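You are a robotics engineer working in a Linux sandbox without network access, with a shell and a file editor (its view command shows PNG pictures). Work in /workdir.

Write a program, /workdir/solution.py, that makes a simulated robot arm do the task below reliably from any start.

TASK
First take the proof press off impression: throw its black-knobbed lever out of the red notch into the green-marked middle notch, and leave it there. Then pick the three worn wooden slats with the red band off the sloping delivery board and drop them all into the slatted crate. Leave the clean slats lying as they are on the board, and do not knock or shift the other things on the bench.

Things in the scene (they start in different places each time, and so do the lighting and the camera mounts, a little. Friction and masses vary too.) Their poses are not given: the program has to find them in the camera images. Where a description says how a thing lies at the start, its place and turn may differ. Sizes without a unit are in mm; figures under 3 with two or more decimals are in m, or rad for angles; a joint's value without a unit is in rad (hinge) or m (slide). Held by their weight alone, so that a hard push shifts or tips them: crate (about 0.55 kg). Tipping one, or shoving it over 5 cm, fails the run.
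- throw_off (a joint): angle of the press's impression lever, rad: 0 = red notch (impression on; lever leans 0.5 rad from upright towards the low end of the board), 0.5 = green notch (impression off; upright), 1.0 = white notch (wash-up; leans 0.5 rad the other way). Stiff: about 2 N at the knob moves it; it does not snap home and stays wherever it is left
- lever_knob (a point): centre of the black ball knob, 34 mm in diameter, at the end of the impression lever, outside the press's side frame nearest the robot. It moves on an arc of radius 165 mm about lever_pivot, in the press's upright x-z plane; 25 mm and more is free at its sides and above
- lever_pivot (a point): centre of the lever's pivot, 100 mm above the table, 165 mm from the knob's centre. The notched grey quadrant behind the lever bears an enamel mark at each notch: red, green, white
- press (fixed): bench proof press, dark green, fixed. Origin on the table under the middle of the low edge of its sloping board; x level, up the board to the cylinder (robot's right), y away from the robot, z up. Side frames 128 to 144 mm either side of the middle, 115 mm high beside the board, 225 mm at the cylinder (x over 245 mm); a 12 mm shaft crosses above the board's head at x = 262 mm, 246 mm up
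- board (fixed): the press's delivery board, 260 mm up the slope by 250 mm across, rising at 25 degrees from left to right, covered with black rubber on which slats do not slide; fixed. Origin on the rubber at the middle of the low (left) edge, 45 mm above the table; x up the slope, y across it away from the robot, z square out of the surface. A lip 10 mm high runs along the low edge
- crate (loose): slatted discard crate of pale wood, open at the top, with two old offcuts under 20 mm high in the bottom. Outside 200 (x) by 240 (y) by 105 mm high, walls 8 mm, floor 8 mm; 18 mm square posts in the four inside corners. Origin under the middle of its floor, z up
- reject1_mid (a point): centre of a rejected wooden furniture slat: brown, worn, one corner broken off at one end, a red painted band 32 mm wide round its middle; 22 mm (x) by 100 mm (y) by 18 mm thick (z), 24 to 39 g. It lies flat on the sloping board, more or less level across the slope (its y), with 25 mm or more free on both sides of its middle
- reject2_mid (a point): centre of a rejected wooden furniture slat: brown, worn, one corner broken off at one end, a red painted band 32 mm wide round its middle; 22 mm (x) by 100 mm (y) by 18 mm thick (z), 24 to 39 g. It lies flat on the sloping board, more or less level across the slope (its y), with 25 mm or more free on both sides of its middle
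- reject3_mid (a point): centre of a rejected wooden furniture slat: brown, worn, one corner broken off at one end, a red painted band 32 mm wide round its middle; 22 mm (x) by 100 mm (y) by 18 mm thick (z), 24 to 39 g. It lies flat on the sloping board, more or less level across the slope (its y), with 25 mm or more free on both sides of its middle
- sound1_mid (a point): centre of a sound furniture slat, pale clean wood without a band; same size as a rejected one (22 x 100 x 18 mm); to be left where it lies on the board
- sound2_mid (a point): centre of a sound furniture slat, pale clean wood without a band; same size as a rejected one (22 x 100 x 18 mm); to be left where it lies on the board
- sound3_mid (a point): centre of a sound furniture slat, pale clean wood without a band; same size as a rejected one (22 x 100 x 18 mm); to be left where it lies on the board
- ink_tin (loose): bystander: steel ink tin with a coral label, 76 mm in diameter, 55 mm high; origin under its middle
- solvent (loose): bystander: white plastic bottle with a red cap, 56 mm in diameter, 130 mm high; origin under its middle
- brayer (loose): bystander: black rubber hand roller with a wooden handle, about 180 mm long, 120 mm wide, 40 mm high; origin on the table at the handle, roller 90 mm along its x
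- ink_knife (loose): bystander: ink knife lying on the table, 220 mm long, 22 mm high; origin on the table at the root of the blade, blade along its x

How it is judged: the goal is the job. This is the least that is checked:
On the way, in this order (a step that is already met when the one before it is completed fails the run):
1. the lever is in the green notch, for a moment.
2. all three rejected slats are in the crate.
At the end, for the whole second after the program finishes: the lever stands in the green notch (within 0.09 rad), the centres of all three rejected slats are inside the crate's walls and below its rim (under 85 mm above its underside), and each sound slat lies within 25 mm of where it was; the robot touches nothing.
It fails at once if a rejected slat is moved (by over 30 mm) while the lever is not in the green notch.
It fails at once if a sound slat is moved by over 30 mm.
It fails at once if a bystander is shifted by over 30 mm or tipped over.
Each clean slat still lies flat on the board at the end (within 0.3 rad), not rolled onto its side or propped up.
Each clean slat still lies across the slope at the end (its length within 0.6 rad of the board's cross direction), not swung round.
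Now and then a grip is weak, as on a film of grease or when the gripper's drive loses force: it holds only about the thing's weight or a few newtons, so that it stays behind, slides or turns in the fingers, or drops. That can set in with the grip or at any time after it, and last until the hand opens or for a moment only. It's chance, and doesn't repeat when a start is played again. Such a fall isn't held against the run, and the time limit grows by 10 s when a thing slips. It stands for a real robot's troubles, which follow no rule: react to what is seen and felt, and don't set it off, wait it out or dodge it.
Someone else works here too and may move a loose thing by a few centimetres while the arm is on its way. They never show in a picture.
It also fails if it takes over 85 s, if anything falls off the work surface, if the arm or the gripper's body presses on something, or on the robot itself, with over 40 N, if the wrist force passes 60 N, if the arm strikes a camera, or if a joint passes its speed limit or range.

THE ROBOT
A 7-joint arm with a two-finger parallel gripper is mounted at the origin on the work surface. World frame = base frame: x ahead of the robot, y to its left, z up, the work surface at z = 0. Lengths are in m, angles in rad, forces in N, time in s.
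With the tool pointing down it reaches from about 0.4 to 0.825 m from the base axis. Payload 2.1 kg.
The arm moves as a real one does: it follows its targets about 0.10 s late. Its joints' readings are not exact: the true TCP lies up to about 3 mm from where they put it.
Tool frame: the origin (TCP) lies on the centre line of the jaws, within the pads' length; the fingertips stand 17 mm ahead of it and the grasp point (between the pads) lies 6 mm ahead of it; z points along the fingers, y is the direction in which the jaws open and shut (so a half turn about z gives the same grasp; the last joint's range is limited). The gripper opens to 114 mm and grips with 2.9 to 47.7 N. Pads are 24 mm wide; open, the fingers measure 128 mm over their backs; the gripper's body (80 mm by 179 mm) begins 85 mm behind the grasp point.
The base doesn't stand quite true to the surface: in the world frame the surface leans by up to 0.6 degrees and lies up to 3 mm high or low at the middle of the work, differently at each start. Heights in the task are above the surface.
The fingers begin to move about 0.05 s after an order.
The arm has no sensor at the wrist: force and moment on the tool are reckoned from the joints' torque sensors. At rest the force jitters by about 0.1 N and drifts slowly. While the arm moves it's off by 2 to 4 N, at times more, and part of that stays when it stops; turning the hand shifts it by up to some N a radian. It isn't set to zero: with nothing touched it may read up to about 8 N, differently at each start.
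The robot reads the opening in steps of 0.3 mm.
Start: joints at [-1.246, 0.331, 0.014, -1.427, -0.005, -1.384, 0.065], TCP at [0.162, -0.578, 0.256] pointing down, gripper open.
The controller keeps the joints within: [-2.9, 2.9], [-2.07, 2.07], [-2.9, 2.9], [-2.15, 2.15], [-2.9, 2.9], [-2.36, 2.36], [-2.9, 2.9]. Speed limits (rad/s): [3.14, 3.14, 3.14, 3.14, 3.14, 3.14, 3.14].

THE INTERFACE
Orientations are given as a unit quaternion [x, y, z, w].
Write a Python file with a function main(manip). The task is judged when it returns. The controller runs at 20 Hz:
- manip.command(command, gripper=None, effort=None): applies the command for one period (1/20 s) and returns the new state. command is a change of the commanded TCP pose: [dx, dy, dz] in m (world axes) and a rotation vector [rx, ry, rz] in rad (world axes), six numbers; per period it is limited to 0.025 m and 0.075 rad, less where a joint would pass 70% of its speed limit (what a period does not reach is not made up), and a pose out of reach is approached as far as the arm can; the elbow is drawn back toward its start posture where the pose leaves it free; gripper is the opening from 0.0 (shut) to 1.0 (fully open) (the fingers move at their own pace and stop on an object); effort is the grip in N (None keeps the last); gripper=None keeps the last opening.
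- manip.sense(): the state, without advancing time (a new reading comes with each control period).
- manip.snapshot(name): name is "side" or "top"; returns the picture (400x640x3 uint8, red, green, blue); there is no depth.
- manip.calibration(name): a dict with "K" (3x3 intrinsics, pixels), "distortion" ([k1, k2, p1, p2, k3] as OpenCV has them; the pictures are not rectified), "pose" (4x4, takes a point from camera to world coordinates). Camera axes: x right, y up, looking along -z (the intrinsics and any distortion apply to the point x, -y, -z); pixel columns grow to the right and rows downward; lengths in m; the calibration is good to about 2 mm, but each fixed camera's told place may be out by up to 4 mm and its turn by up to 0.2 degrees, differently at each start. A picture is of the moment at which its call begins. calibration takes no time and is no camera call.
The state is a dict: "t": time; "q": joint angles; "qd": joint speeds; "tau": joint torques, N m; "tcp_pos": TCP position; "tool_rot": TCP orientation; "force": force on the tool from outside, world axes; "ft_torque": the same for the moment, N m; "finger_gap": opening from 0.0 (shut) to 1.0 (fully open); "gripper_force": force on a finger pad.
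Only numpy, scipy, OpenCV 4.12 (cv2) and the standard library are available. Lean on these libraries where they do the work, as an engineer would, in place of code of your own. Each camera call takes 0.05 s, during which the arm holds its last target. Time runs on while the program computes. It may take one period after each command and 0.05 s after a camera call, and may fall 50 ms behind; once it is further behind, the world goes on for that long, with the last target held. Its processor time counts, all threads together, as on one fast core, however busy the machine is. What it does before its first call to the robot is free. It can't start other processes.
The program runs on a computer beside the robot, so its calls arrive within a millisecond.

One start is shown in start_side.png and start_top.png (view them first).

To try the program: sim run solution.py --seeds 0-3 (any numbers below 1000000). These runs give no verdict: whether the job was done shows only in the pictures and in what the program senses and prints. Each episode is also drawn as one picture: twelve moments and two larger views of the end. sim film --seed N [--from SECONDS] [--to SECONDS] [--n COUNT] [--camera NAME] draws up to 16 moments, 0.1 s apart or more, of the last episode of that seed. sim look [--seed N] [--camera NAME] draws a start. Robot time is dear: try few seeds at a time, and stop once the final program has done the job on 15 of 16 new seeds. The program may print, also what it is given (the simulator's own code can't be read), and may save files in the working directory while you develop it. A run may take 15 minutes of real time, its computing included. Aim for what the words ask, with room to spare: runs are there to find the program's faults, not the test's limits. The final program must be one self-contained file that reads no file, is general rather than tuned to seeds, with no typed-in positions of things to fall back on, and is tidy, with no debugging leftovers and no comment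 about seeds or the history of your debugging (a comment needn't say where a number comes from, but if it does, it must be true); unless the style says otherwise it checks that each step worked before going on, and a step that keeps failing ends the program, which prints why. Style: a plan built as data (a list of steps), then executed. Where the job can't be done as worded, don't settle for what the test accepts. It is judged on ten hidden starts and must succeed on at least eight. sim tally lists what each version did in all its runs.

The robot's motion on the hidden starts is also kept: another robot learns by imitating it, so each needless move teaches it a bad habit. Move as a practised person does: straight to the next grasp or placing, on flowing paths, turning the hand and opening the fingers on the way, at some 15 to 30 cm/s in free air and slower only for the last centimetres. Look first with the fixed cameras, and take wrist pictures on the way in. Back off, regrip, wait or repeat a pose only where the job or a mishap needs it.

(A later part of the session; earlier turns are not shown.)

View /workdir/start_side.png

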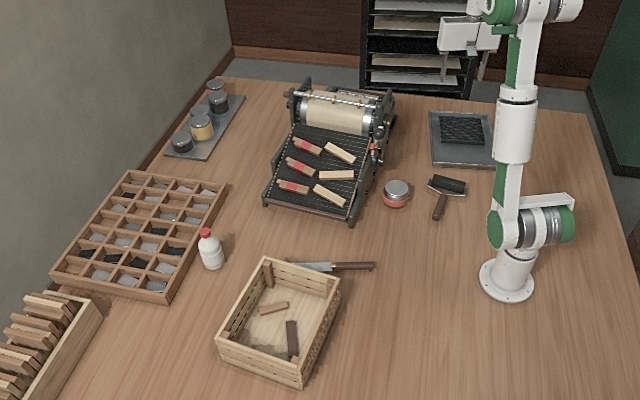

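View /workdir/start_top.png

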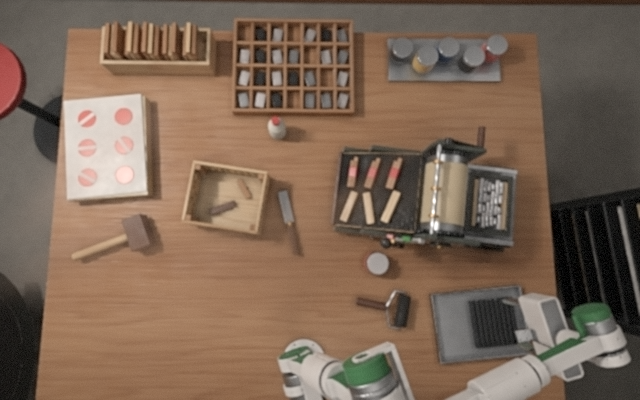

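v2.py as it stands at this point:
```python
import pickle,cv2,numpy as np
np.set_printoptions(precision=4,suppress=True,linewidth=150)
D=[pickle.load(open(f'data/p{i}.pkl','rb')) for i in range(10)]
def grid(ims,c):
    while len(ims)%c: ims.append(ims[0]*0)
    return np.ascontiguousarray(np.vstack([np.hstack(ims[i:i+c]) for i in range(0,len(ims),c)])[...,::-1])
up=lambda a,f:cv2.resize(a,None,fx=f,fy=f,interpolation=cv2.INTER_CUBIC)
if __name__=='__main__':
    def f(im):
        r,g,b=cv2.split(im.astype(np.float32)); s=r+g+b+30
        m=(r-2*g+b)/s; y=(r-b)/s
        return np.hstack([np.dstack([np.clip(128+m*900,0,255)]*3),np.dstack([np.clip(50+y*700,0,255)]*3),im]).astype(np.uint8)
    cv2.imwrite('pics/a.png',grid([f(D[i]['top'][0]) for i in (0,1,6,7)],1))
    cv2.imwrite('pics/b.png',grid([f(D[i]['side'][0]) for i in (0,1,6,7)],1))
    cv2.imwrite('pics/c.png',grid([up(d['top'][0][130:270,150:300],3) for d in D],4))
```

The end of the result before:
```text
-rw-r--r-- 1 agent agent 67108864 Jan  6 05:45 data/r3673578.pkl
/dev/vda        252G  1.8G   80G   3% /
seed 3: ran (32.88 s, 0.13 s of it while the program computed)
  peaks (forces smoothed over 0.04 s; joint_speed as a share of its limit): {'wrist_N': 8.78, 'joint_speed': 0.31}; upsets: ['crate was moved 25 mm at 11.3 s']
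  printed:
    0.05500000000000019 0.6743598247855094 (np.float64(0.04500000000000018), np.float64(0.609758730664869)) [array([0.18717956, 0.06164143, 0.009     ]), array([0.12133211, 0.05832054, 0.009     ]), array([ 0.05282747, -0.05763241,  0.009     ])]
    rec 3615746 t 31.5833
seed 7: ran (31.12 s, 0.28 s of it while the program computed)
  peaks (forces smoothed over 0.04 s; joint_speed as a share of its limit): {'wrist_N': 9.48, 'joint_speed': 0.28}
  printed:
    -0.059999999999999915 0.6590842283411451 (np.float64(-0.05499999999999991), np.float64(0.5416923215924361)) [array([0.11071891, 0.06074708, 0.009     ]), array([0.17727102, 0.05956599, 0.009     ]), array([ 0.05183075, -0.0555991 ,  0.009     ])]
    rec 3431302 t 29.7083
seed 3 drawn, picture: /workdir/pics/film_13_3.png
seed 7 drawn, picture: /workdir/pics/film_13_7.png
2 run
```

```bash
cd /workdir; cat > v7.py <<'E'
import sys
from v2 import *
from solution import *
def load(k):
    r=pickle.load(open(f'data/r{k}.pkl','rb')); r['im']=lambda i:np.load(f'data/i{k}_{i}.npy'); return r
if __name__=='__main__':
    r=load(sys.argv[1]);L=r['log']
    p=L[0][2]['tcp_pos']+0.
    for i,(c,g,s) in enumerate(L[:int(sys.argv[2])]):
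        p=p+c[:3]
        print('%.2f'%s['t'],s['tcp_pos'].round(4),((s['tcp_pos']-p)*1e3).round(1),s['force'].round(1),'%.1f %.1f'%(s['finger_gap']*114,s['gripper_force']),g and round(g*114))
    for n in('top','side'):
        ims=[]
        for i,(m,s) in enumerate(r['pics']):
            if m==n and 3<s['t']<19.5:
                a=r['im'](i); a=(a[90:310,160:480] if n=='top' else a[40:400,160:480]).copy(); cv2.putText(a,'%.1f'%s['t'],(2,15),0,.6,(255,255,0),2);ims.append(a)
        cv2.imwrite(f'pics/{n}.png',grid(ims[:42] if n=='top' else ims[:30],6))
E
python3 v7.py 3615746 240
```

View /workdir/pics/top.png

View /workdir/pics/side.png

```text
0.28 [ 0.1665 -0.5767  0.2527] [0. 0. 0.] [0.5 0.8 2.2] 114.0 0.0 58
0.33 [ 0.1663 -0.5768  0.2528] [-0.7 -0.9 -0.2] [0.6 0.6 2.5] 111.1 0.0 None
0.38 [ 0.1664 -0.5768  0.2528] [-1.9 -3.3 -0.7] [0.6 0.9 1.9] 105.7 0.0 None
0.43 [ 0.1666 -0.5766  0.2535] [-4.  -6.9 -0.7] [0.8 0.3 1. ] 99.4 0.0 None
0.48 [ 0.1663 -0.5745  0.2549] [ -7.3 -10.3  -0.5] [ 1.2 -1.6  1. ] 92.8 0.0 None
0.53 [ 0.1665 -0.5705  0.2562] [-10.9 -13.1  -0.6] [ 0.2 -2.8  0.8] 85.9 0.0 None
0.68 [ 0.1757 -0.558   0.2599] [-6.5 -9.   1.4] [ 0.2 -1.1 -0.1] 65.8 0.0 None
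0.73 [ 0.1753 -0.556   0.2601] [-12.4 -16.8  -0.4] [ 1.9 -2.  -1.8] 60.6 0.0 None
0.78 [ 0.1743 -0.5489  0.2615] [-19.9 -21.1  -1.4] [-1.  -1.3 -0.9] 58.9 0.0 None
0.83 [ 0.1776 -0.54    0.2641] [-23.3 -24.2  -1.4] [-2.  -1.9  0.5] 58.3 0.0 None
0.88 [ 0.1871 -0.5277  0.2665] [-20.6 -23.9  -1.5] [ 2.1 -0.7 -0.4] 58.0 0.0 None
0.93 [ 0.1963 -0.5152  0.2692] [-18.1 -23.4  -1.3] [ 0.9 -0.5 -0.9] 58.0 0.0 None
1.08 [ 0.2117 -0.4925  0.2746] [ -9.2 -12.1   1.7] [-1.2 -1.2 -0.3] 58.0 0.0 None
1.13 [ 0.2107 -0.4898  0.2745] [-16.2 -20.1  -0.6] [ 1.6 -1.8 -0.6] 58.0 0.0 None
1.18 [ 0.2103 -0.481   0.2763] [-22.4 -21.5  -1. ] [-2.7 -2.9 -0.4] 58.0 0.0 None
1.23 [ 0.2167 -0.4702  0.2785] [-21.4 -20.4  -0.8] [-1.5 -0.5  1.6] 58.0 0.0 None
1.28 [ 0.2248 -0.4599  0.2806] [-18.7 -19.5  -0.6] [-1.7 -1.9 -0.5] 58.0 0.0 None
1.33 [ 0.2337 -0.4496  0.2826] [-15.  -18.4  -0.5] [-2.2 -1.5  0.9] 58.0 0.0 None
1.48 [ 0.2442 -0.432   0.2867] [ -9.6 -10.    1.6] [-0.6 -1.7 -0.6] 58.0 0.0 None
1.53 [ 0.2445 -0.4311  0.2868] [-14.4 -18.1  -0.1] [-0.5 -4.6 -0. ] 58.0 0.0 None
1.58 [ 0.2437 -0.424   0.2882] [-20.2 -19.9  -0.6] [-2.8 -0.6  1.1] 58.0 0.0 None
1.63 [ 0.2491 -0.4145  0.29  ] [-19.8 -19.3  -0.7] [-1.7 -0.4  0. ] 58.0 0.0 None
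1.68 [ 0.2562 -0.4055  0.2919] [-17.8 -19.4  -0.7] [-1.6 -0.7  0.3] 58.0 0.0 None
1.73 [ 0.2637 -0.3966  0.2939] [-15.5 -19.7  -0.6] [ 0.1 -2.4  1.5] 58.0 0.0 None
1.88 [ 0.2745 -0.3785  0.2977] [ -9.9 -10.9   1.3] [-0.7 -1.2 -1.3] 58.0 0.0 None
1.93 [ 0.2748 -0.3778  0.298 ] [-15.1 -19.7  -0.4] [-0.5 -3.5 -1. ] 58.0 0.0 None
1.98 [ 0.2734 -0.371   0.2997] [-22.1 -22.8  -0.8] [-1.  -2.  -1.1] 58.0 0.0 None
2.03 [ 0.2812 -0.3602  0.3014] [-20.1 -22.4  -1.3] [-0.3  0.6 -1. ] 58.0 0.0 None
2.08 [ 0.2893 -0.3505  0.3035] [-18.3 -23.8  -1.4] [-2.  -0.2 -0.4] 58.0 0.0 None
2.13 [ 0.2969 -0.3398  0.3059] [-17.3 -24.9  -1.6] [-2.4 -2.3 -0.4] 58.0 0.0 None
2.28 [ 0.3093 -0.3164  0.3105] [-11.7 -13.5   0.6] [-2.5 -1.1  0.7] 58.0 0.0 None
2.33 [ 0.31   -0.3157  0.3111] [-17.7 -24.9  -1.4] [-1.4 -3.4 -1.5] 58.0 0.0 None
2.38 [ 0.3112 -0.3066  0.3133] [-23.4 -27.8  -1.1] [-2.1 -2.7  1.1] 58.0 0.0 None
2.43 [ 0.3204 -0.2925  0.3151] [-21.  -25.9   0.1] [-1.4 -0.9  0.1] 58.0 0.0 None
2.48 [ 0.3301 -0.2801  0.3167] [-18.1 -25.4   3.1] [-2.8 -2.8 -1.2] 58.0 0.0 None
2.53 [ 0.3394 -0.2672  0.3169] [-14.5 -22.6   7.5] [-1.7 -1.   1.1] 58.0 0.0 None
2.68 [ 0.3495 -0.2465  0.3124] [-8.3 -8.9  9.7] [-3.8 -1.9  0.1] 58.0 0.0 None
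2.73 [ 0.3505 -0.2456  0.3093] [ -9.6 -12.   14.1] [-1.9 -1.2  1.3] 58.0 0.0 None
2.78 [ 0.3502 -0.243   0.3036] [-10.8 -11.1  15.2] [-1.4 -3.   2.1] 58.0 0.0 None
2.83 [ 0.352  -0.2363  0.2971] [-9.3 -4.9 14. ] [-0.8  1.8  2. ] 58.0 0.0 None
2.88 [ 0.3553 -0.2322  0.2911] [-6.1 -1.  11.6] [-1.1 -1.6  1.8] 58.0 0.0 None
2.93 [ 0.3588 -0.2293  0.2862] [-2.6  1.9  9.7] [-0.5  2.6 -0.6] 58.0 0.0 None
3.08 [ 0.3571 -0.2307  0.2798] [-4.3  0.5  6.3] [-0.4  1.   0.6] 58.0 0.0 None
3.13 [ 0.3569 -0.231   0.2784] [-4.5  0.2  7.9] [-0.4 -1.   1.5] 58.0 0.0 None
3.18 [ 0.3572 -0.2314  0.2759] [-4.3 -0.3  8.4] [-0.8  0.6  1.5] 58.0 0.0 None
3.23 [ 0.3576 -0.2318  0.2729] [-3.9 -0.7  8.4] [-1.4 -0.4  1.6] 58.0 0.0 None
3.28 [ 0.3581 -0.2323  0.2698] [-3.3 -1.2  8.3] [-1.3  0.8  1.5] 58.0 0.0 None
3.33 [ 0.3583 -0.2325  0.2667] [-3.1 -1.4  8.2] [-2.1 -0.5  1.4] 58.0 0.0 None
3.48 [ 0.3576 -0.2323  0.2613] [-3.9 -1.1  5.4] [-1.1 -0.4  1.9] 58.0 0.0 None
3.53 [ 0.3577 -0.2323  0.2602] [-3.7 -1.2  5.3] [-1.1 -0.9  2.1] 58.0 0.0 None
3.58 [ 0.3575 -0.2322  0.2588] [-3.9 -1.   3.8] [-2.2  0.6  0.9] 58.0 0.0 None
3.63 [ 0.3574 -0.2321  0.258 ] [-4.1 -1.   3.1] [-2.1 -0.1 -0.1] 58.0 0.0 None
3.68 [ 0.3573 -0.2321  0.2577] [-4.2 -1.   2.8] [-2.3 -0.6  0.5] 58.0 0.0 0.0
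3.73 [ 0.357  -0.232   0.2574] [-4.4 -0.9  2.5] [-2.5  0.6  0.5] 55.1 0.0 0.0
3.88 [ 0.3567 -0.2318  0.257 ] [-4.8 -0.6  2. ] [-2.2  0.2  0.8] 36.8 0.7 0.0
3.93 [ 0.3566 -0.2304  0.2569] [-4.8  0.7  2. ] [-0.4  1.2  0.7] 33.6 8.0 0.0
3.98 [ 0.3566 -0.2304  0.2569] [-4.8  0.7  1.9] [-0.5  2.5  2.5] 33.6 8.0 0.0
4.03 [ 0.3566 -0.2304  0.2569] [-4.8  0.7  2. ] [-0.3  2.6  2.3] 33.6 8.0 0.0
4.08 [ 0.3566 -0.2304  0.2569] [-4.8  0.7  2. ] [-0.5  2.8  2.1] 33.6 8.0 0.0
4.13 [ 0.3566 -0.2304  0.2569] [-4.8  0.7  2. ] [-0.2  2.8  1.8] 33.6 8.0 0.0
4.28 [ 0.3566 -0.2304  0.2569] [-4.8  1.5  1.6] [-0.1  3.6  0.7] 33.6 8.0 None
4.33 [ 0.3566 -0.2305  0.257 ] [-4.8  3.9  0.6] [-0.6  3.4 -0.5] 33.6 8.0 None
4.38 [ 0.3566 -0.2315  0.2574] [-4.7  7.  -0.6] [-1.   3.4 -1. ] 33.6 8.0 None
4.43 [ 0.3566 -0.2338  0.2586] [-4.5 10.2 -1.6] [-1.   5.4  0.2] 33.6 8.0 None
4.48 [ 0.3566 -0.2382  0.2608] [-4.4 11.4 -1.5] [-0.9  6.3  2.6] 33.6 8.0 None
4.53 [ 0.3566 -0.2434  0.2632] [-4.2 11.9 -0.8] [-2.3  5.4  1.2] 33.6 8.0 None
4.68 [ 0.3564 -0.2544  0.2678] [-4.3  6.7  2.1] [-3.   8.1  2.6] 33.6 8.0 None
4.73 [ 0.3564 -0.2563  0.2684] [-4.2 10.6  1.3] [-2.9  9.4  4.7] 33.6 8.0 None
4.78 [ 0.3563 -0.2611  0.27  ] [-4.1 11.8  1.8] [-3.6  7.5  7.3] 33.6 8.0 None
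4.83 [ 0.3563 -0.2674  0.2713] [-4.  11.4  2.1] [-2.4  8.4  6.1] 33.6 8.0 None
4.88 [ 0.3562 -0.2734  0.2723] [-3.9 11.3  2.4] [-2.4  6.1  4.4] 33.6 8.0 None
4.93 [ 0.3562 -0.2797  0.2731] [-3.8 11.   2.7] [-1.3  5.4  3. ] 33.6 8.0 None
5.08 [ 0.356  -0.2912  0.2737] [-3.9  4.9  3. ] [1.4 5.1 3.7] 33.6 8.0 None
5.13 [ 0.356  -0.2933  0.2739] [-3.8  6.5  3. ] [-0.   6.2  3.7] 33.6 8.0 None
5.18 [ 0.3559 -0.2975  0.2739] [-3.8  4.3  2.9] [0.  5.4 1.7] 33.6 8.0 None
5.23 [ 0.3558 -0.3007  0.2739] [-3.9  1.4  2.9] [-0.   6.3  2.5] 33.6 8.0 None
5.28 [ 0.3557 -0.3025  0.2739] [-4.  -0.4  2.9] [0.  6.1 2.9] 33.6 8.0 None
5.33 [ 0.3557 -0.3033  0.2739] [-4.  -1.1  2.9] [0.5 6.  3.4] 33.6 8.0 None
5.48 [ 0.3556 -0.3039  0.274 ] [-4.  -1.8  3. ] [1.2 4.9 3. ] 33.6 8.0 None
5.53 [ 0.3556 -0.3039  0.274 ] [-4.  -1.7  3. ] [1.5 5.  2.7] 33.6 8.0 50
5.58 [ 0.3551 -0.3054  0.2739] [-4.6 -3.3  2.9] [0.6 3.1 0.4] 36.5 0.2 50
5.63 [ 0.3545 -0.3073  0.2737] [-5.2 -5.2  2.7] [ 0.1  0.8 -0.8] 41.9 0.0 50
5.68 [ 0.3535 -0.3082  0.2736] [-6.2 -6.1  2.6] [-0.2  0.8  0.7] 47.1 0.0 50
5.73 [ 0.3524 -0.3082  0.2734] [-7.3 -6.   2.4] [1.  0.8 1.6] 49.1 0.0 50
5.88 [ 0.3527 -0.3064  0.2733] [-7.  -4.3  2.3] [-0.3  0.  -1.1] 50.0 0.0 44
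5.93 [ 0.3536 -0.3052  0.2733] [-6.3 -3.1  1.3] [-1.3 -0.2 -0.6] 47.1 0.0 None
5.98 [ 0.3549 -0.3039  0.2738] [-5.8 -1.8 -0.8] [-1.1  0.1  0.2] 45.1 0.0 None
6.03 [ 0.3565 -0.3026  0.2754] [-5.5 -0.4 -3.5] [-2.5  1.4 -1.3] 44.5 0.0 None
6.08 [ 0.3582 -0.3015  0.2785] [-5.6  0.7 -6.4] [-0.6  2.4 -2.1] 44.2 0.0 None
6.13 [ 0.3592 -0.3021  0.2834] [-7.3  0.1 -9. ] [-2.4  1.5 -2.1] 43.9 0.0 None
6.28 [ 0.363  -0.3029  0.2955] [-9.2 -1.7 -4.6] [-0.5 -0.4 -0.4] 43.9 0.0 None
6.33 [ 0.3622 -0.302   0.2987] [-20.   -3.4  -6.2] [-1.8  1.  -1.8] 43.9 0.0 None
6.38 [ 0.3658 -0.3041  0.3039] [-28.9  -9.3  -1.5] [-1.9  0.8 -0.1] 43.9 0.0 None
6.43 [ 0.3741 -0.3049  0.3076] [-33.6 -14.5   4.8] [-4.1 -2.1  1.7] 43.9 0.0 None
6.48 [ 0.3883 -0.299   0.3073] [-32.1 -12.8   8.8] [-2.1  1.   0.7] 43.9 0.0 None
6.53 [ 0.4018 -0.2943  0.3045] [-30.8 -12.5  11.3] [-3.1  1.3  3.4] 43.9 0.0 None
6.68 [ 0.4297 -0.2811  0.2967] [-15.   -3.6   9.2] [-3.2  0.6  1.1] 43.9 0.0 None
6.73 [ 0.4293 -0.2852  0.2955] [-27.4 -12.   13.7] [-4.6  1.8  1.4] 43.9 0.0 None
6.78 [ 0.4367 -0.2882  0.2923] [-32.  -19.3  16.2] [-3.9 -2.   0.2] 43.9 0.0 None
6.83 [ 0.4505 -0.2804  0.2863] [-30.2 -15.8  15.9] [-4.   0.8 -0. ] 43.9 0.0 None
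6.88 [ 0.4639 -0.2739  0.2804] [-28.9 -13.5  15.8] [-1.8  0.8  0. ] 43.9 0.0 None
6.93 [ 0.4778 -0.2674  0.2746] [-26.9 -11.3  15.8] [-2.4 -1.   0.5] 43.9 0.0 None
7.08 [ 0.5021 -0.256   0.2636] [-14.7  -4.3  10.5] [-2.  -0.4  0.7] 43.9 0.0 None
7.13 [ 0.5024 -0.2604  0.2622] [-26.5 -12.9  14.9] [-3.4  1.1 -1.2] 43.9 0.0 None
7.18 [ 0.5103 -0.2622  0.2583] [-30.5 -18.9  16.9] [-3.6 -2.2  2.1] 43.9 0.0 None
7.23 [ 0.5222 -0.2555  0.2516] [-30.2 -15.8  17.1] [-2.7 -2.9 -0.3] 43.9 0.0 None
7.28 [ 0.5359 -0.2485  0.2442] [-27.7 -11.5  17.7] [-2.8 -1.4  0.6] 43.9 0.0 None
7.33 [ 0.5502 -0.2411  0.2356] [-23.5  -5.6  18.6] [-2.6  0.7  1.5] 43.9 0.0 None
7.48 [ 0.5677 -0.2357  0.2187] [-14.3  -0.1  12.3] [-3.6 -0.1 -1.3] 43.9 0.0 None
7.53 [ 0.5707 -0.238   0.2164] [-16.8  -0.8  20.3] [-3.  -0.2  3.2] 43.9 0.0 None
7.58 [ 0.5785 -0.2387  0.2077] [-12.2   0.9  20.9] [-3.2 -1.1  1.6] 43.9 0.0 None
7.63 [ 0.5841 -0.2389  0.1979] [-8.1  3.4 18.9] [-2.2 -0.5  0.2] 43.9 0.0 None
7.68 [ 0.5886 -0.2403  0.1899] [-4.1  4.6 17. ] [-1.3  1.8  0.9] 43.9 0.0 None
7.73 [ 0.5899 -0.2434  0.1831] [-2.8  3.4 14.6] [-1.5 -0.6  0.2] 43.9 0.0 None
7.88 [ 0.5879 -0.2512  0.1728] [-4.8 -3.   7.3] [-0.8  0.4 -0. ] 43.9 0.0 None
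7.93 [ 0.5886 -0.2515  0.1717] [-4.1 -2.1  8.9] [-0.9  0.7  1.7] 43.9 0.0 None
7.98 [ 0.589  -0.2512  0.1692] [-3.6 -0.5  9.1] [-2.   0.9  0.4] 43.9 0.0 None
8.03 [ 0.5894 -0.251   0.1663] [-3.3  1.   8.9] [-1.4 -0.3  2. ] 43.9 0.0 None
8.08 [ 0.5897 -0.251   0.1632] [-2.9  2.2  8.6] [-1.8  0.2  1.2] 43.9 0.0 None
8.13 [ 0.5894 -0.2523  0.1603] [-3.2  2.2  8.4] [-2.6 -1.4  0.2] 43.9 0.0 None
8.28 [ 0.5881 -0.256   0.1549] [-4.4 -0.2  5.7] [-1.1  1.1 -0. ] 43.9 0.0 None
8.33 [ 0.5884 -0.2569  0.154 ] [-4.1  0.1  7.5] [-1.  -0.5  0.5] 43.9 0.0 None
8.38 [ 0.5885 -0.2576  0.1517] [-4.   0.4  7.2] [-0.8 -0.1  0.7] 43.9 0.0 None
8.43 [ 0.5883 -0.2583  0.1492] [-4.2 -0.1  5.1] [-1.6 -0.   0.4] 43.9 0.0 None
8.48 [ 0.588  -0.2589  0.1475] [-4.5 -0.7  3.5] [-2.5  0.8 -0.4] 43.9 0.0 None
8.53 [ 0.5879 -0.2594  0.1469] [-4.6 -1.2  2.8] [-2.2  0.7 -0.9] 43.9 0.0 None
8.68 [ 0.5875 -0.2594  0.1464] [-5.  -1.2  2.3] [-1.3  1.6 -0.9] 43.9 0.0 0.0
8.73 [ 0.5874 -0.2592  0.1462] [-5.1 -1.   2.2] [-1.6  2.  -0.8] 41.1 0.0 0.0
8.78 [ 0.5872 -0.259   0.146 ] [-5.3 -0.8  2. ] [-1.6  1.7 -0.6] 35.6 0.0 0.0
8.83 [ 0.5869 -0.2589  0.1458] [-5.5 -0.6  1.7] [-1.3  1.5 -0.4] 29.3 0.0 0.0
8.88 [ 0.5867 -0.2582  0.1454] [-5.7  0.   1.4] [-1.9  1.2 -1. ] 22.7 0.1 0.0
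8.93 [ 0.5872 -0.2575  0.1454] [-5.3  0.7  1.3] [-1.6  1.2 -1. ] 21.8 20.0 0.0
9.08 [ 0.5877 -0.2583  0.1461] [-4.8 -0.1  2. ] [-1.6  1.7 -1.4] 21.8 20.0 0.0
9.13 [ 0.5877 -0.2585  0.1463] [-4.7 -0.3  2.2] [-1.6  0.9 -1.1] 22.1 9.9 0.0
9.18 [ 0.5878 -0.2587  0.1464] [-4.7 -1.   1.4] [-2.   0.9 -1.5] 22.1 9.1 None
9.23 [ 0.5879 -0.2587  0.1468] [-4.7 -2.1 -0.7] [-2.5  0.8 -1. ] 22.1 9.0 None
9.28 [ 0.5879 -0.2585  0.1477] [-4.7 -3.8 -4. ] [-2.3  0.6 -1.4] 22.1 9.0 None
9.33 [ 0.5872 -0.2579  0.1492] [-5.4 -5.9 -8.2] [-2.6  0.6 -3.2] 22.1 9.0 None
9.48 [ 0.5889 -0.2528  0.1585] [-3.8 -4.3 -6.1] [-1.6 -1.9 -0.9] 22.1 9.0 None
9.53 [ 0.588  -0.2501  0.1612] [ -4.4  -6.8 -11.8] [-1.  -0.8 -1.3] 22.1 9.0 None
9.58 [ 0.5872 -0.2479  0.1676] [ -4.  -12.4 -13.6] [-3.   0.3 -2.7] 22.1 9.0 None
9.63 [ 0.5859 -0.2447  0.1764] [ -3.2 -20.2 -11.9] [-0.7 -0.8 -2.4] 22.1 9.0 None
9.68 [ 0.5841 -0.2378  0.1849] [ -2.  -26.   -8.5] [-1.4 -1.7 -1.2] 22.1 9.0 None
9.73 [ 0.5822 -0.2275  0.1923] [ -0.3 -28.8  -4.2] [-2.  -2.3 -1.5] 22.1 9.0 None
9.88 [ 0.5825 -0.1979  0.2015] [  3.7 -12.7   3.3] [ 0.1 -1.2 -0.1] 22.1 9.0 None
9.93 [ 0.5772 -0.1964  0.2015] [  2.4 -24.5   2.7] [-0.3 -1.2  0.7] 22.1 9.0 None
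9.98 [ 0.5698 -0.1902  0.2026] [ -1.  -31.8   3.9] [-0.1 -3.8 -0.3] 22.1 9.0 None
10.03 [ 0.5659 -0.1763  0.2025] [ -0.8 -31.3   4. ] [-2.5 -0.7 -2.6] 22.1 9.0 None
10.08 [ 0.5659 -0.1599  0.2021] [  3.2 -28.3   3.9] [ 0.5 -1.2 -1.5] 22.1 9.0 None
10.13 [ 0.5624 -0.1432  0.2018] [  3.8 -24.9   3.8] [-2.4 -1.6  0.3] 22.1 9.0 None
10.28 [ 0.5561 -0.1186  0.2018] [  1.5 -13.8   4. ] [-0.4 -3.2 -0.8] 22.1 9.0 None
10.33 [ 0.5524 -0.1166  0.2013] [  1.8 -25.1   3.8] [-0.7 -2.6 -0.9] 22.1 9.0 None
10.38 [ 0.5462 -0.1105  0.2015] [ -0.2 -32.5   4.2] [-1.  -3.4 -2.6] 22.1 9.0 None
10.43 [ 0.5425 -0.0967  0.2009] [  0.1 -32.    3.8] [-4.2 -1.7 -0.5] 22.1 9.0 None
10.48 [ 0.5411 -0.0807  0.2005] [  2.7 -29.4   3.7] [-0.9 -1.3 -0.4] 22.1 9.0 None
10.53 [ 0.5375 -0.0638  0.2001] [  3.2 -26.    3.5] [-0.2 -0.  -1. ] 22.1 9.0 None
10.68 [ 0.5309 -0.0389  0.2   ] [  0.7 -14.4   3.6] [ 0.1 -2.2 -2.3] 22.1 9.0 None
10.73 [ 0.5281 -0.0366  0.1996] [  1.9 -25.6   3.5] [ 1.7 -2.1 -1.7] 22.1 9.0 None
10.78 [ 0.5229 -0.0304  0.1998] [  0.8 -32.7   3.9] [-1.6 -3.6  0.1] 22.1 9.0 None
10.83 [ 0.5199 -0.0161  0.1991] [  1.8 -31.8   3.4] [-3.4 -0.9  0.3] 22.1 9.0 None
10.88 [ 0.517  -0.0003  0.1989] [  3.  -29.4   3.4] [-2.3 -1.1 -0.2] 22.1 9.0 None
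10.93 [0.5132 0.0161 0.1985] [  3.3 -26.4   3.3] [-0.3 -1.3  0.1] 22.1 9.0 None
11.08 [0.5062 0.0412 0.1984] [  0.3 -14.7   3.5] [ 0.1 -1.4 -0.8] 22.1 9.0 None
11.13 [0.5041 0.0435 0.198 ] [  2.3 -25.8   3.3] [ 1.  -1.5 -0.1] 22.1 9.0 None
11.18 [0.4998 0.0499 0.1982] [  2.  -32.8   3.7] [ 0.1 -3.   0.9] 22.1 9.0 None
11.23 [0.4965 0.0645 0.1975] [  2.8 -31.6   3.3] [-2.4 -1.7 -1.1] 22.1 9.0 None
11.28 [0.4929 0.0797 0.1974] [  3.2 -29.8   3.4] [-1.4 -3.  -1.6] 22.1 9.0 None
11.33 [0.4888 0.0956 0.197 ] [  3.2 -27.3   3.2] [-0.6  0.5 -0.9] 22.1 9.0 None
11.48 [0.4814 0.1212 0.1969] [ -0.1 -15.1   3.4] [-2.3 -0.8 -2.5] 22.1 9.0 None
11.53 [0.4803 0.1234 0.1965] [  2.8 -26.2   3.2] [-0.5 -1.1 -0.8] 22.1 9.0 None
11.58 [0.4771 0.1288 0.1969] [  3.7 -34.3   3.9] [-0.5 -3.9  0.1] 22.1 9.0 None
11.63 [0.4724 0.1444 0.1961] [  3.1 -32.1   3.2] [-3.9 -0.5  0.2] 22.1 9.0 None
11.68 [0.4698 0.16   0.1958] [  4.5 -29.9   3.2] [-0.5 -0.3 -1.3] 22.1 9.0 None
11.73 [0.4647 0.1755 0.1954] [  3.5 -27.7   3. ] [-0.9 -1.4 -1.3] 22.1 9.0 None
11.88 [0.4564 0.201  0.1947] [ -0.8 -15.7   2.5] [-0.3 -1.1 -1. ] 22.1 9.0 None
11.93 [0.456  0.203  0.1943] [  2.9 -27.    2.4] [ 2.   0.8 -1.1] 22.1 9.0 None
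11.98 [0.4528 0.2069 0.1948] [  3.8 -36.5   3.1] [ 0.4 -6.1 -0.3] 22.1 9.0 None
12.03 [0.4472 0.2229 0.1939] [  2.2 -33.9   2.4] [-3.   1.2 -1.3] 22.1 9.0 None
12.08 [0.4441 0.2389 0.1941] [  3.2 -31.4   2.9] [-0.6 -0.2  0.2] 22.1 9.0 None
12.13 [0.4397 0.2544 0.1942] [  2.8 -29.3   4.1] [-1.2  0.2 -1.4] 22.1 9.0 None
12.28 [0.4312 0.2804 0.1932] [ -1.8 -16.3   5.9] [ 0.1 -1.8  0.2] 22.1 9.0 None
12.33 [0.4319 0.2821 0.1922] [  2.7 -27.    9.9] [-0.5 -2.2  0.2] 22.1 9.0 None
12.38 [0.4312 0.2871 0.1893] [  5.4 -32.9  15.1] [ 0.4 -3.7  3.2] 22.1 9.0 None
12.43 [0.4265 0.302  0.1835] [  3.2 -26.5  20. ] [-2.   0.4 -0.7] 22.1 9.0 None
12.48 [0.4236 0.3169 0.1761] [  1.9 -16.8  25.6] [-0.8  0.6  0.7] 22.1 9.0 None
12.53 [0.4206 0.3294 0.1657] [-0.3 -7.1 28.4] [-2.6  3.   2.4] 22.1 9.0 None
12.68 [0.4162 0.3356 0.1423] [-4.5 -1.6 16.9] [-2.5 -1.   2.1] 22.1 9.0 None
12.73 [0.4173 0.336  0.1372] [-3.4 -1.2 22.1] [-1.9 -0.8  2.4] 22.1 9.0 None
12.78 [0.4183 0.3371 0.1279] [-2.3 -0.1 21.3] [-3.4  1.6  2.4] 22.1 9.0 None
12.83 [0.4181 0.3368 0.1185] [-2.5 -0.4 18.7] [-2.   0.1  1.1] 22.1 9.0 None
12.88 [0.4179 0.3362 0.1103] [-2.7 -1.  15.4] [-2.5  1.5 -0.5] 22.1 9.0 None
12.93 [0.4182 0.3358 0.1038] [-2.5 -1.4 12.1] [-0.7  0.8 -0.2] 22.1 9.0 None
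13.08 [0.4179 0.335  0.0955] [-2.8 -2.1  5.4] [-1.9  1.1  0.2] 22.1 9.0 None
13.13 [0.418  0.3359 0.0948] [-2.7 -1.3  4.8] [-1.6 -0.1  0.9] 22.1 9.0 None
13.18 [0.4176 0.336  0.094 ] [-3.1 -1.2  4. ] [-1.7  0.1  0.7] 22.1 9.0 None
13.23 [0.4173 0.336  0.0936] [-3.4 -1.2  3.6] [-1.  -0.3  0.8] 22.1 9.0 None
13.28 [0.4169 0.3359 0.0933] [-3.8 -1.2  3.2] [-1.2 -0.3  0.4] 22.1 9.0 44
13.33 [0.4166 0.3359 0.093 ] [-4.1 -1.3  3. ] [-1.5  0.8  0.1] 25.0 0.0 44
13.48 [0.4158 0.3357 0.0925] [-4.8 -1.4  2.4] [-0.3  0.7  0.4] 41.4 0.0 44
13.53 [0.4157 0.3356 0.0923] [-5.  -1.6  2.3] [-0.2  1.3  0.1] 43.1 0.0 44
13.58 [0.4155 0.3354 0.0921] [-5.2 -1.7  2.1] [-0.   1.2 -0.7] 43.6 0.0 44
13.63 [0.4152 0.3352 0.0919] [-5.5 -1.9  1.8] [ 0.5  1.6 -0.2] 43.9 0.0 44
13.68 [0.4152 0.3352 0.0918] [-5.5 -1.9  0.8] [0.3 1.4 0.2] 43.9 0.0 None
13.73 [0.4155 0.3355 0.0924] [-5.2 -1.7 -1.5] [-0.8  0.6 -0.9] 43.9 0.0 None
13.88 [0.4157 0.3358 0.0945] [-4.9 -1.3 -3.9] [-0.9  0.9 -0.3] 43.9 0.0 None
13.93 [0.4153 0.3354 0.0963] [-5.4 -1.7 -8.4] [-1.3  1.6 -1. ] 43.9 0.0 None
13.98 [0.4153 0.3353 0.1009] [ -5.4  -1.8 -11.8] [-1.5  0.3 -2.1] 43.9 0.0 None
14.03 [0.4156 0.3355 0.1079] [ -5.2  -1.4 -14.6] [-2.7  0.9 -2.6] 43.9 0.0 None
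14.08 [0.4159 0.3357 0.1167] [ -5.4   0.4 -17.2] [-1.9  1.8 -2.3] 43.9 0.0 None
14.13 [0.4161 0.3353 0.127 ] [ -6.9   5.  -19.1] [-2.2  0.5 -2.1] 43.9 0.0 None
14.28 [0.418  0.3322 0.1485] [-7.9 10.5 -8. ] [-0.7  0.9 -3.7] 43.9 0.0 None
14.33 [0.417  0.3281 0.1523] [-12.7  17.6 -11.7] [-1.   2.4 -1.8] 43.9 0.0 None
14.38 [0.4201 0.3202 0.1595] [-13.9  22.2  -9. ] [-1.7  0.8 -0.1] 43.9 0.0 None
14.43 [0.4248 0.3092 0.1664] [-13.6  24.2  -4.8] [-1.8  2.1  0.3] 43.9 0.0 None
14.48 [0.4296 0.2965 0.171 ] [-13.3  24.7  -1.4] [-3.   3.2 -1.1] 43.9 0.0 None
14.53 [0.4348 0.2836 0.1743] [-12.6  25.    1.4] [-2.4  2.   0.5] 43.9 0.0 None
14.68 [0.4461 0.2512 0.1778] [-5.8  5.9  4.3] [-1.2  0.   0.4] 43.9 0.0 None
14.73 [0.4452 0.2516 0.1769] [-11.3  19.5   3. ] [-1.3 -0.   1.2] 43.9 0.0 None
14.78 [0.4478 0.2481 0.1767] [-13.1  29.2   2.3] [-2.7  3.5 -0.5] 43.9 0.0 None
14.83 [0.4527 0.2331 0.1773] [-12.7  27.5   2.3] [-2.5  0.8  0.6] 43.9 0.0 None
14.88 [0.4579 0.2176 0.1776] [-12.   25.2   2.2] [-3.   2.4  0.2] 43.9 0.0 None
14.93 [0.4631 0.202  0.1784] [-11.3  22.9   2.5] [-1.9  1.5 -0.4] 43.9 0.0 None
15.08 [0.4709 0.1714 0.181 ] [-8.   5.6  4.6] [-1.3 -2.4 -0. ] 43.9 0.0 None
15.13 [0.4707 0.1716 0.1802] [-12.7  19.    3.3] [-1.9  0.3  1.7] 43.9 0.0 None
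15.18 [0.4748 0.1673 0.1795] [-13.2  27.9   2.1] [-1.3  4.7  1. ] 43.9 0.0 None
15.23 [0.4784 0.1521 0.1793] [-14.1  25.9   1.4] [-2.8  0.5  0.8] 43.9 0.0 None
15.28 [0.4831 0.1369 0.1793] [-13.9  24.    1. ] [-1.6  1.6 -0.7] 43.9 0.0 None
15.33 [0.4881 0.1219 0.1798] [-13.4  22.3   1. ] [-1.4  1.  -0.7] 43.9 0.0 None
15.48 [0.4965 0.093  0.1814] [-9.6  6.6  2. ] [-0.9  1.5 -1.9] 43.9 0.0 None
15.53 [0.4987 0.0929 0.1813] [-11.8  19.7   1.5] [-2.5  1.  -1.4] 43.9 0.0 None
15.58 [0.5024 0.0872 0.1815] [-12.6  27.3   1.1] [-3.6  6.6 -0.8] 43.9 0.0 None
15.63 [0.5073 0.0728 0.1824] [-12.2  26.1   1.5] [0.5 1.7 0.9] 43.9 0.0 None
15.68 [0.5119 0.058  0.183 ] [-12.2  24.5   1.7] [ 0.   2.1 -1.3] 43.9 0.0 None
15.73 [0.5165 0.0435 0.1835] [-12.1  23.3   1.7] [-0.1  1.1  0.8] 43.9 0.0 None
15.88 [0.5234 0.0129 0.185 ] [-9.7  6.   2.7] [-2.8  0.6 -0.6] 43.9 0.0 None
15.93 [0.5259 0.0125 0.1847] [-11.7  18.8   1.9] [-2.9  1.8  1. ] 43.9 0.0 None
15.98 [0.5305 0.0076 0.1846] [-11.6  27.1   1.3] [-2.1  2.8 -1. ] 43.9 0.0 None
16.03 [ 0.535  -0.0065  0.1855] [-11.6  26.3   1.7] [-2.2  1.  -2.1] 43.9 0.0 None
16.08 [ 0.5392 -0.0214  0.1861] [-11.8  24.7   1.8] [-1.   1.4 -3. ] 43.9 0.0 None
16.13 [ 0.5436 -0.0357  0.1866] [-12.   23.6   1.8] [-1.6  0.2 -1.6] 43.9 0.0 None
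```

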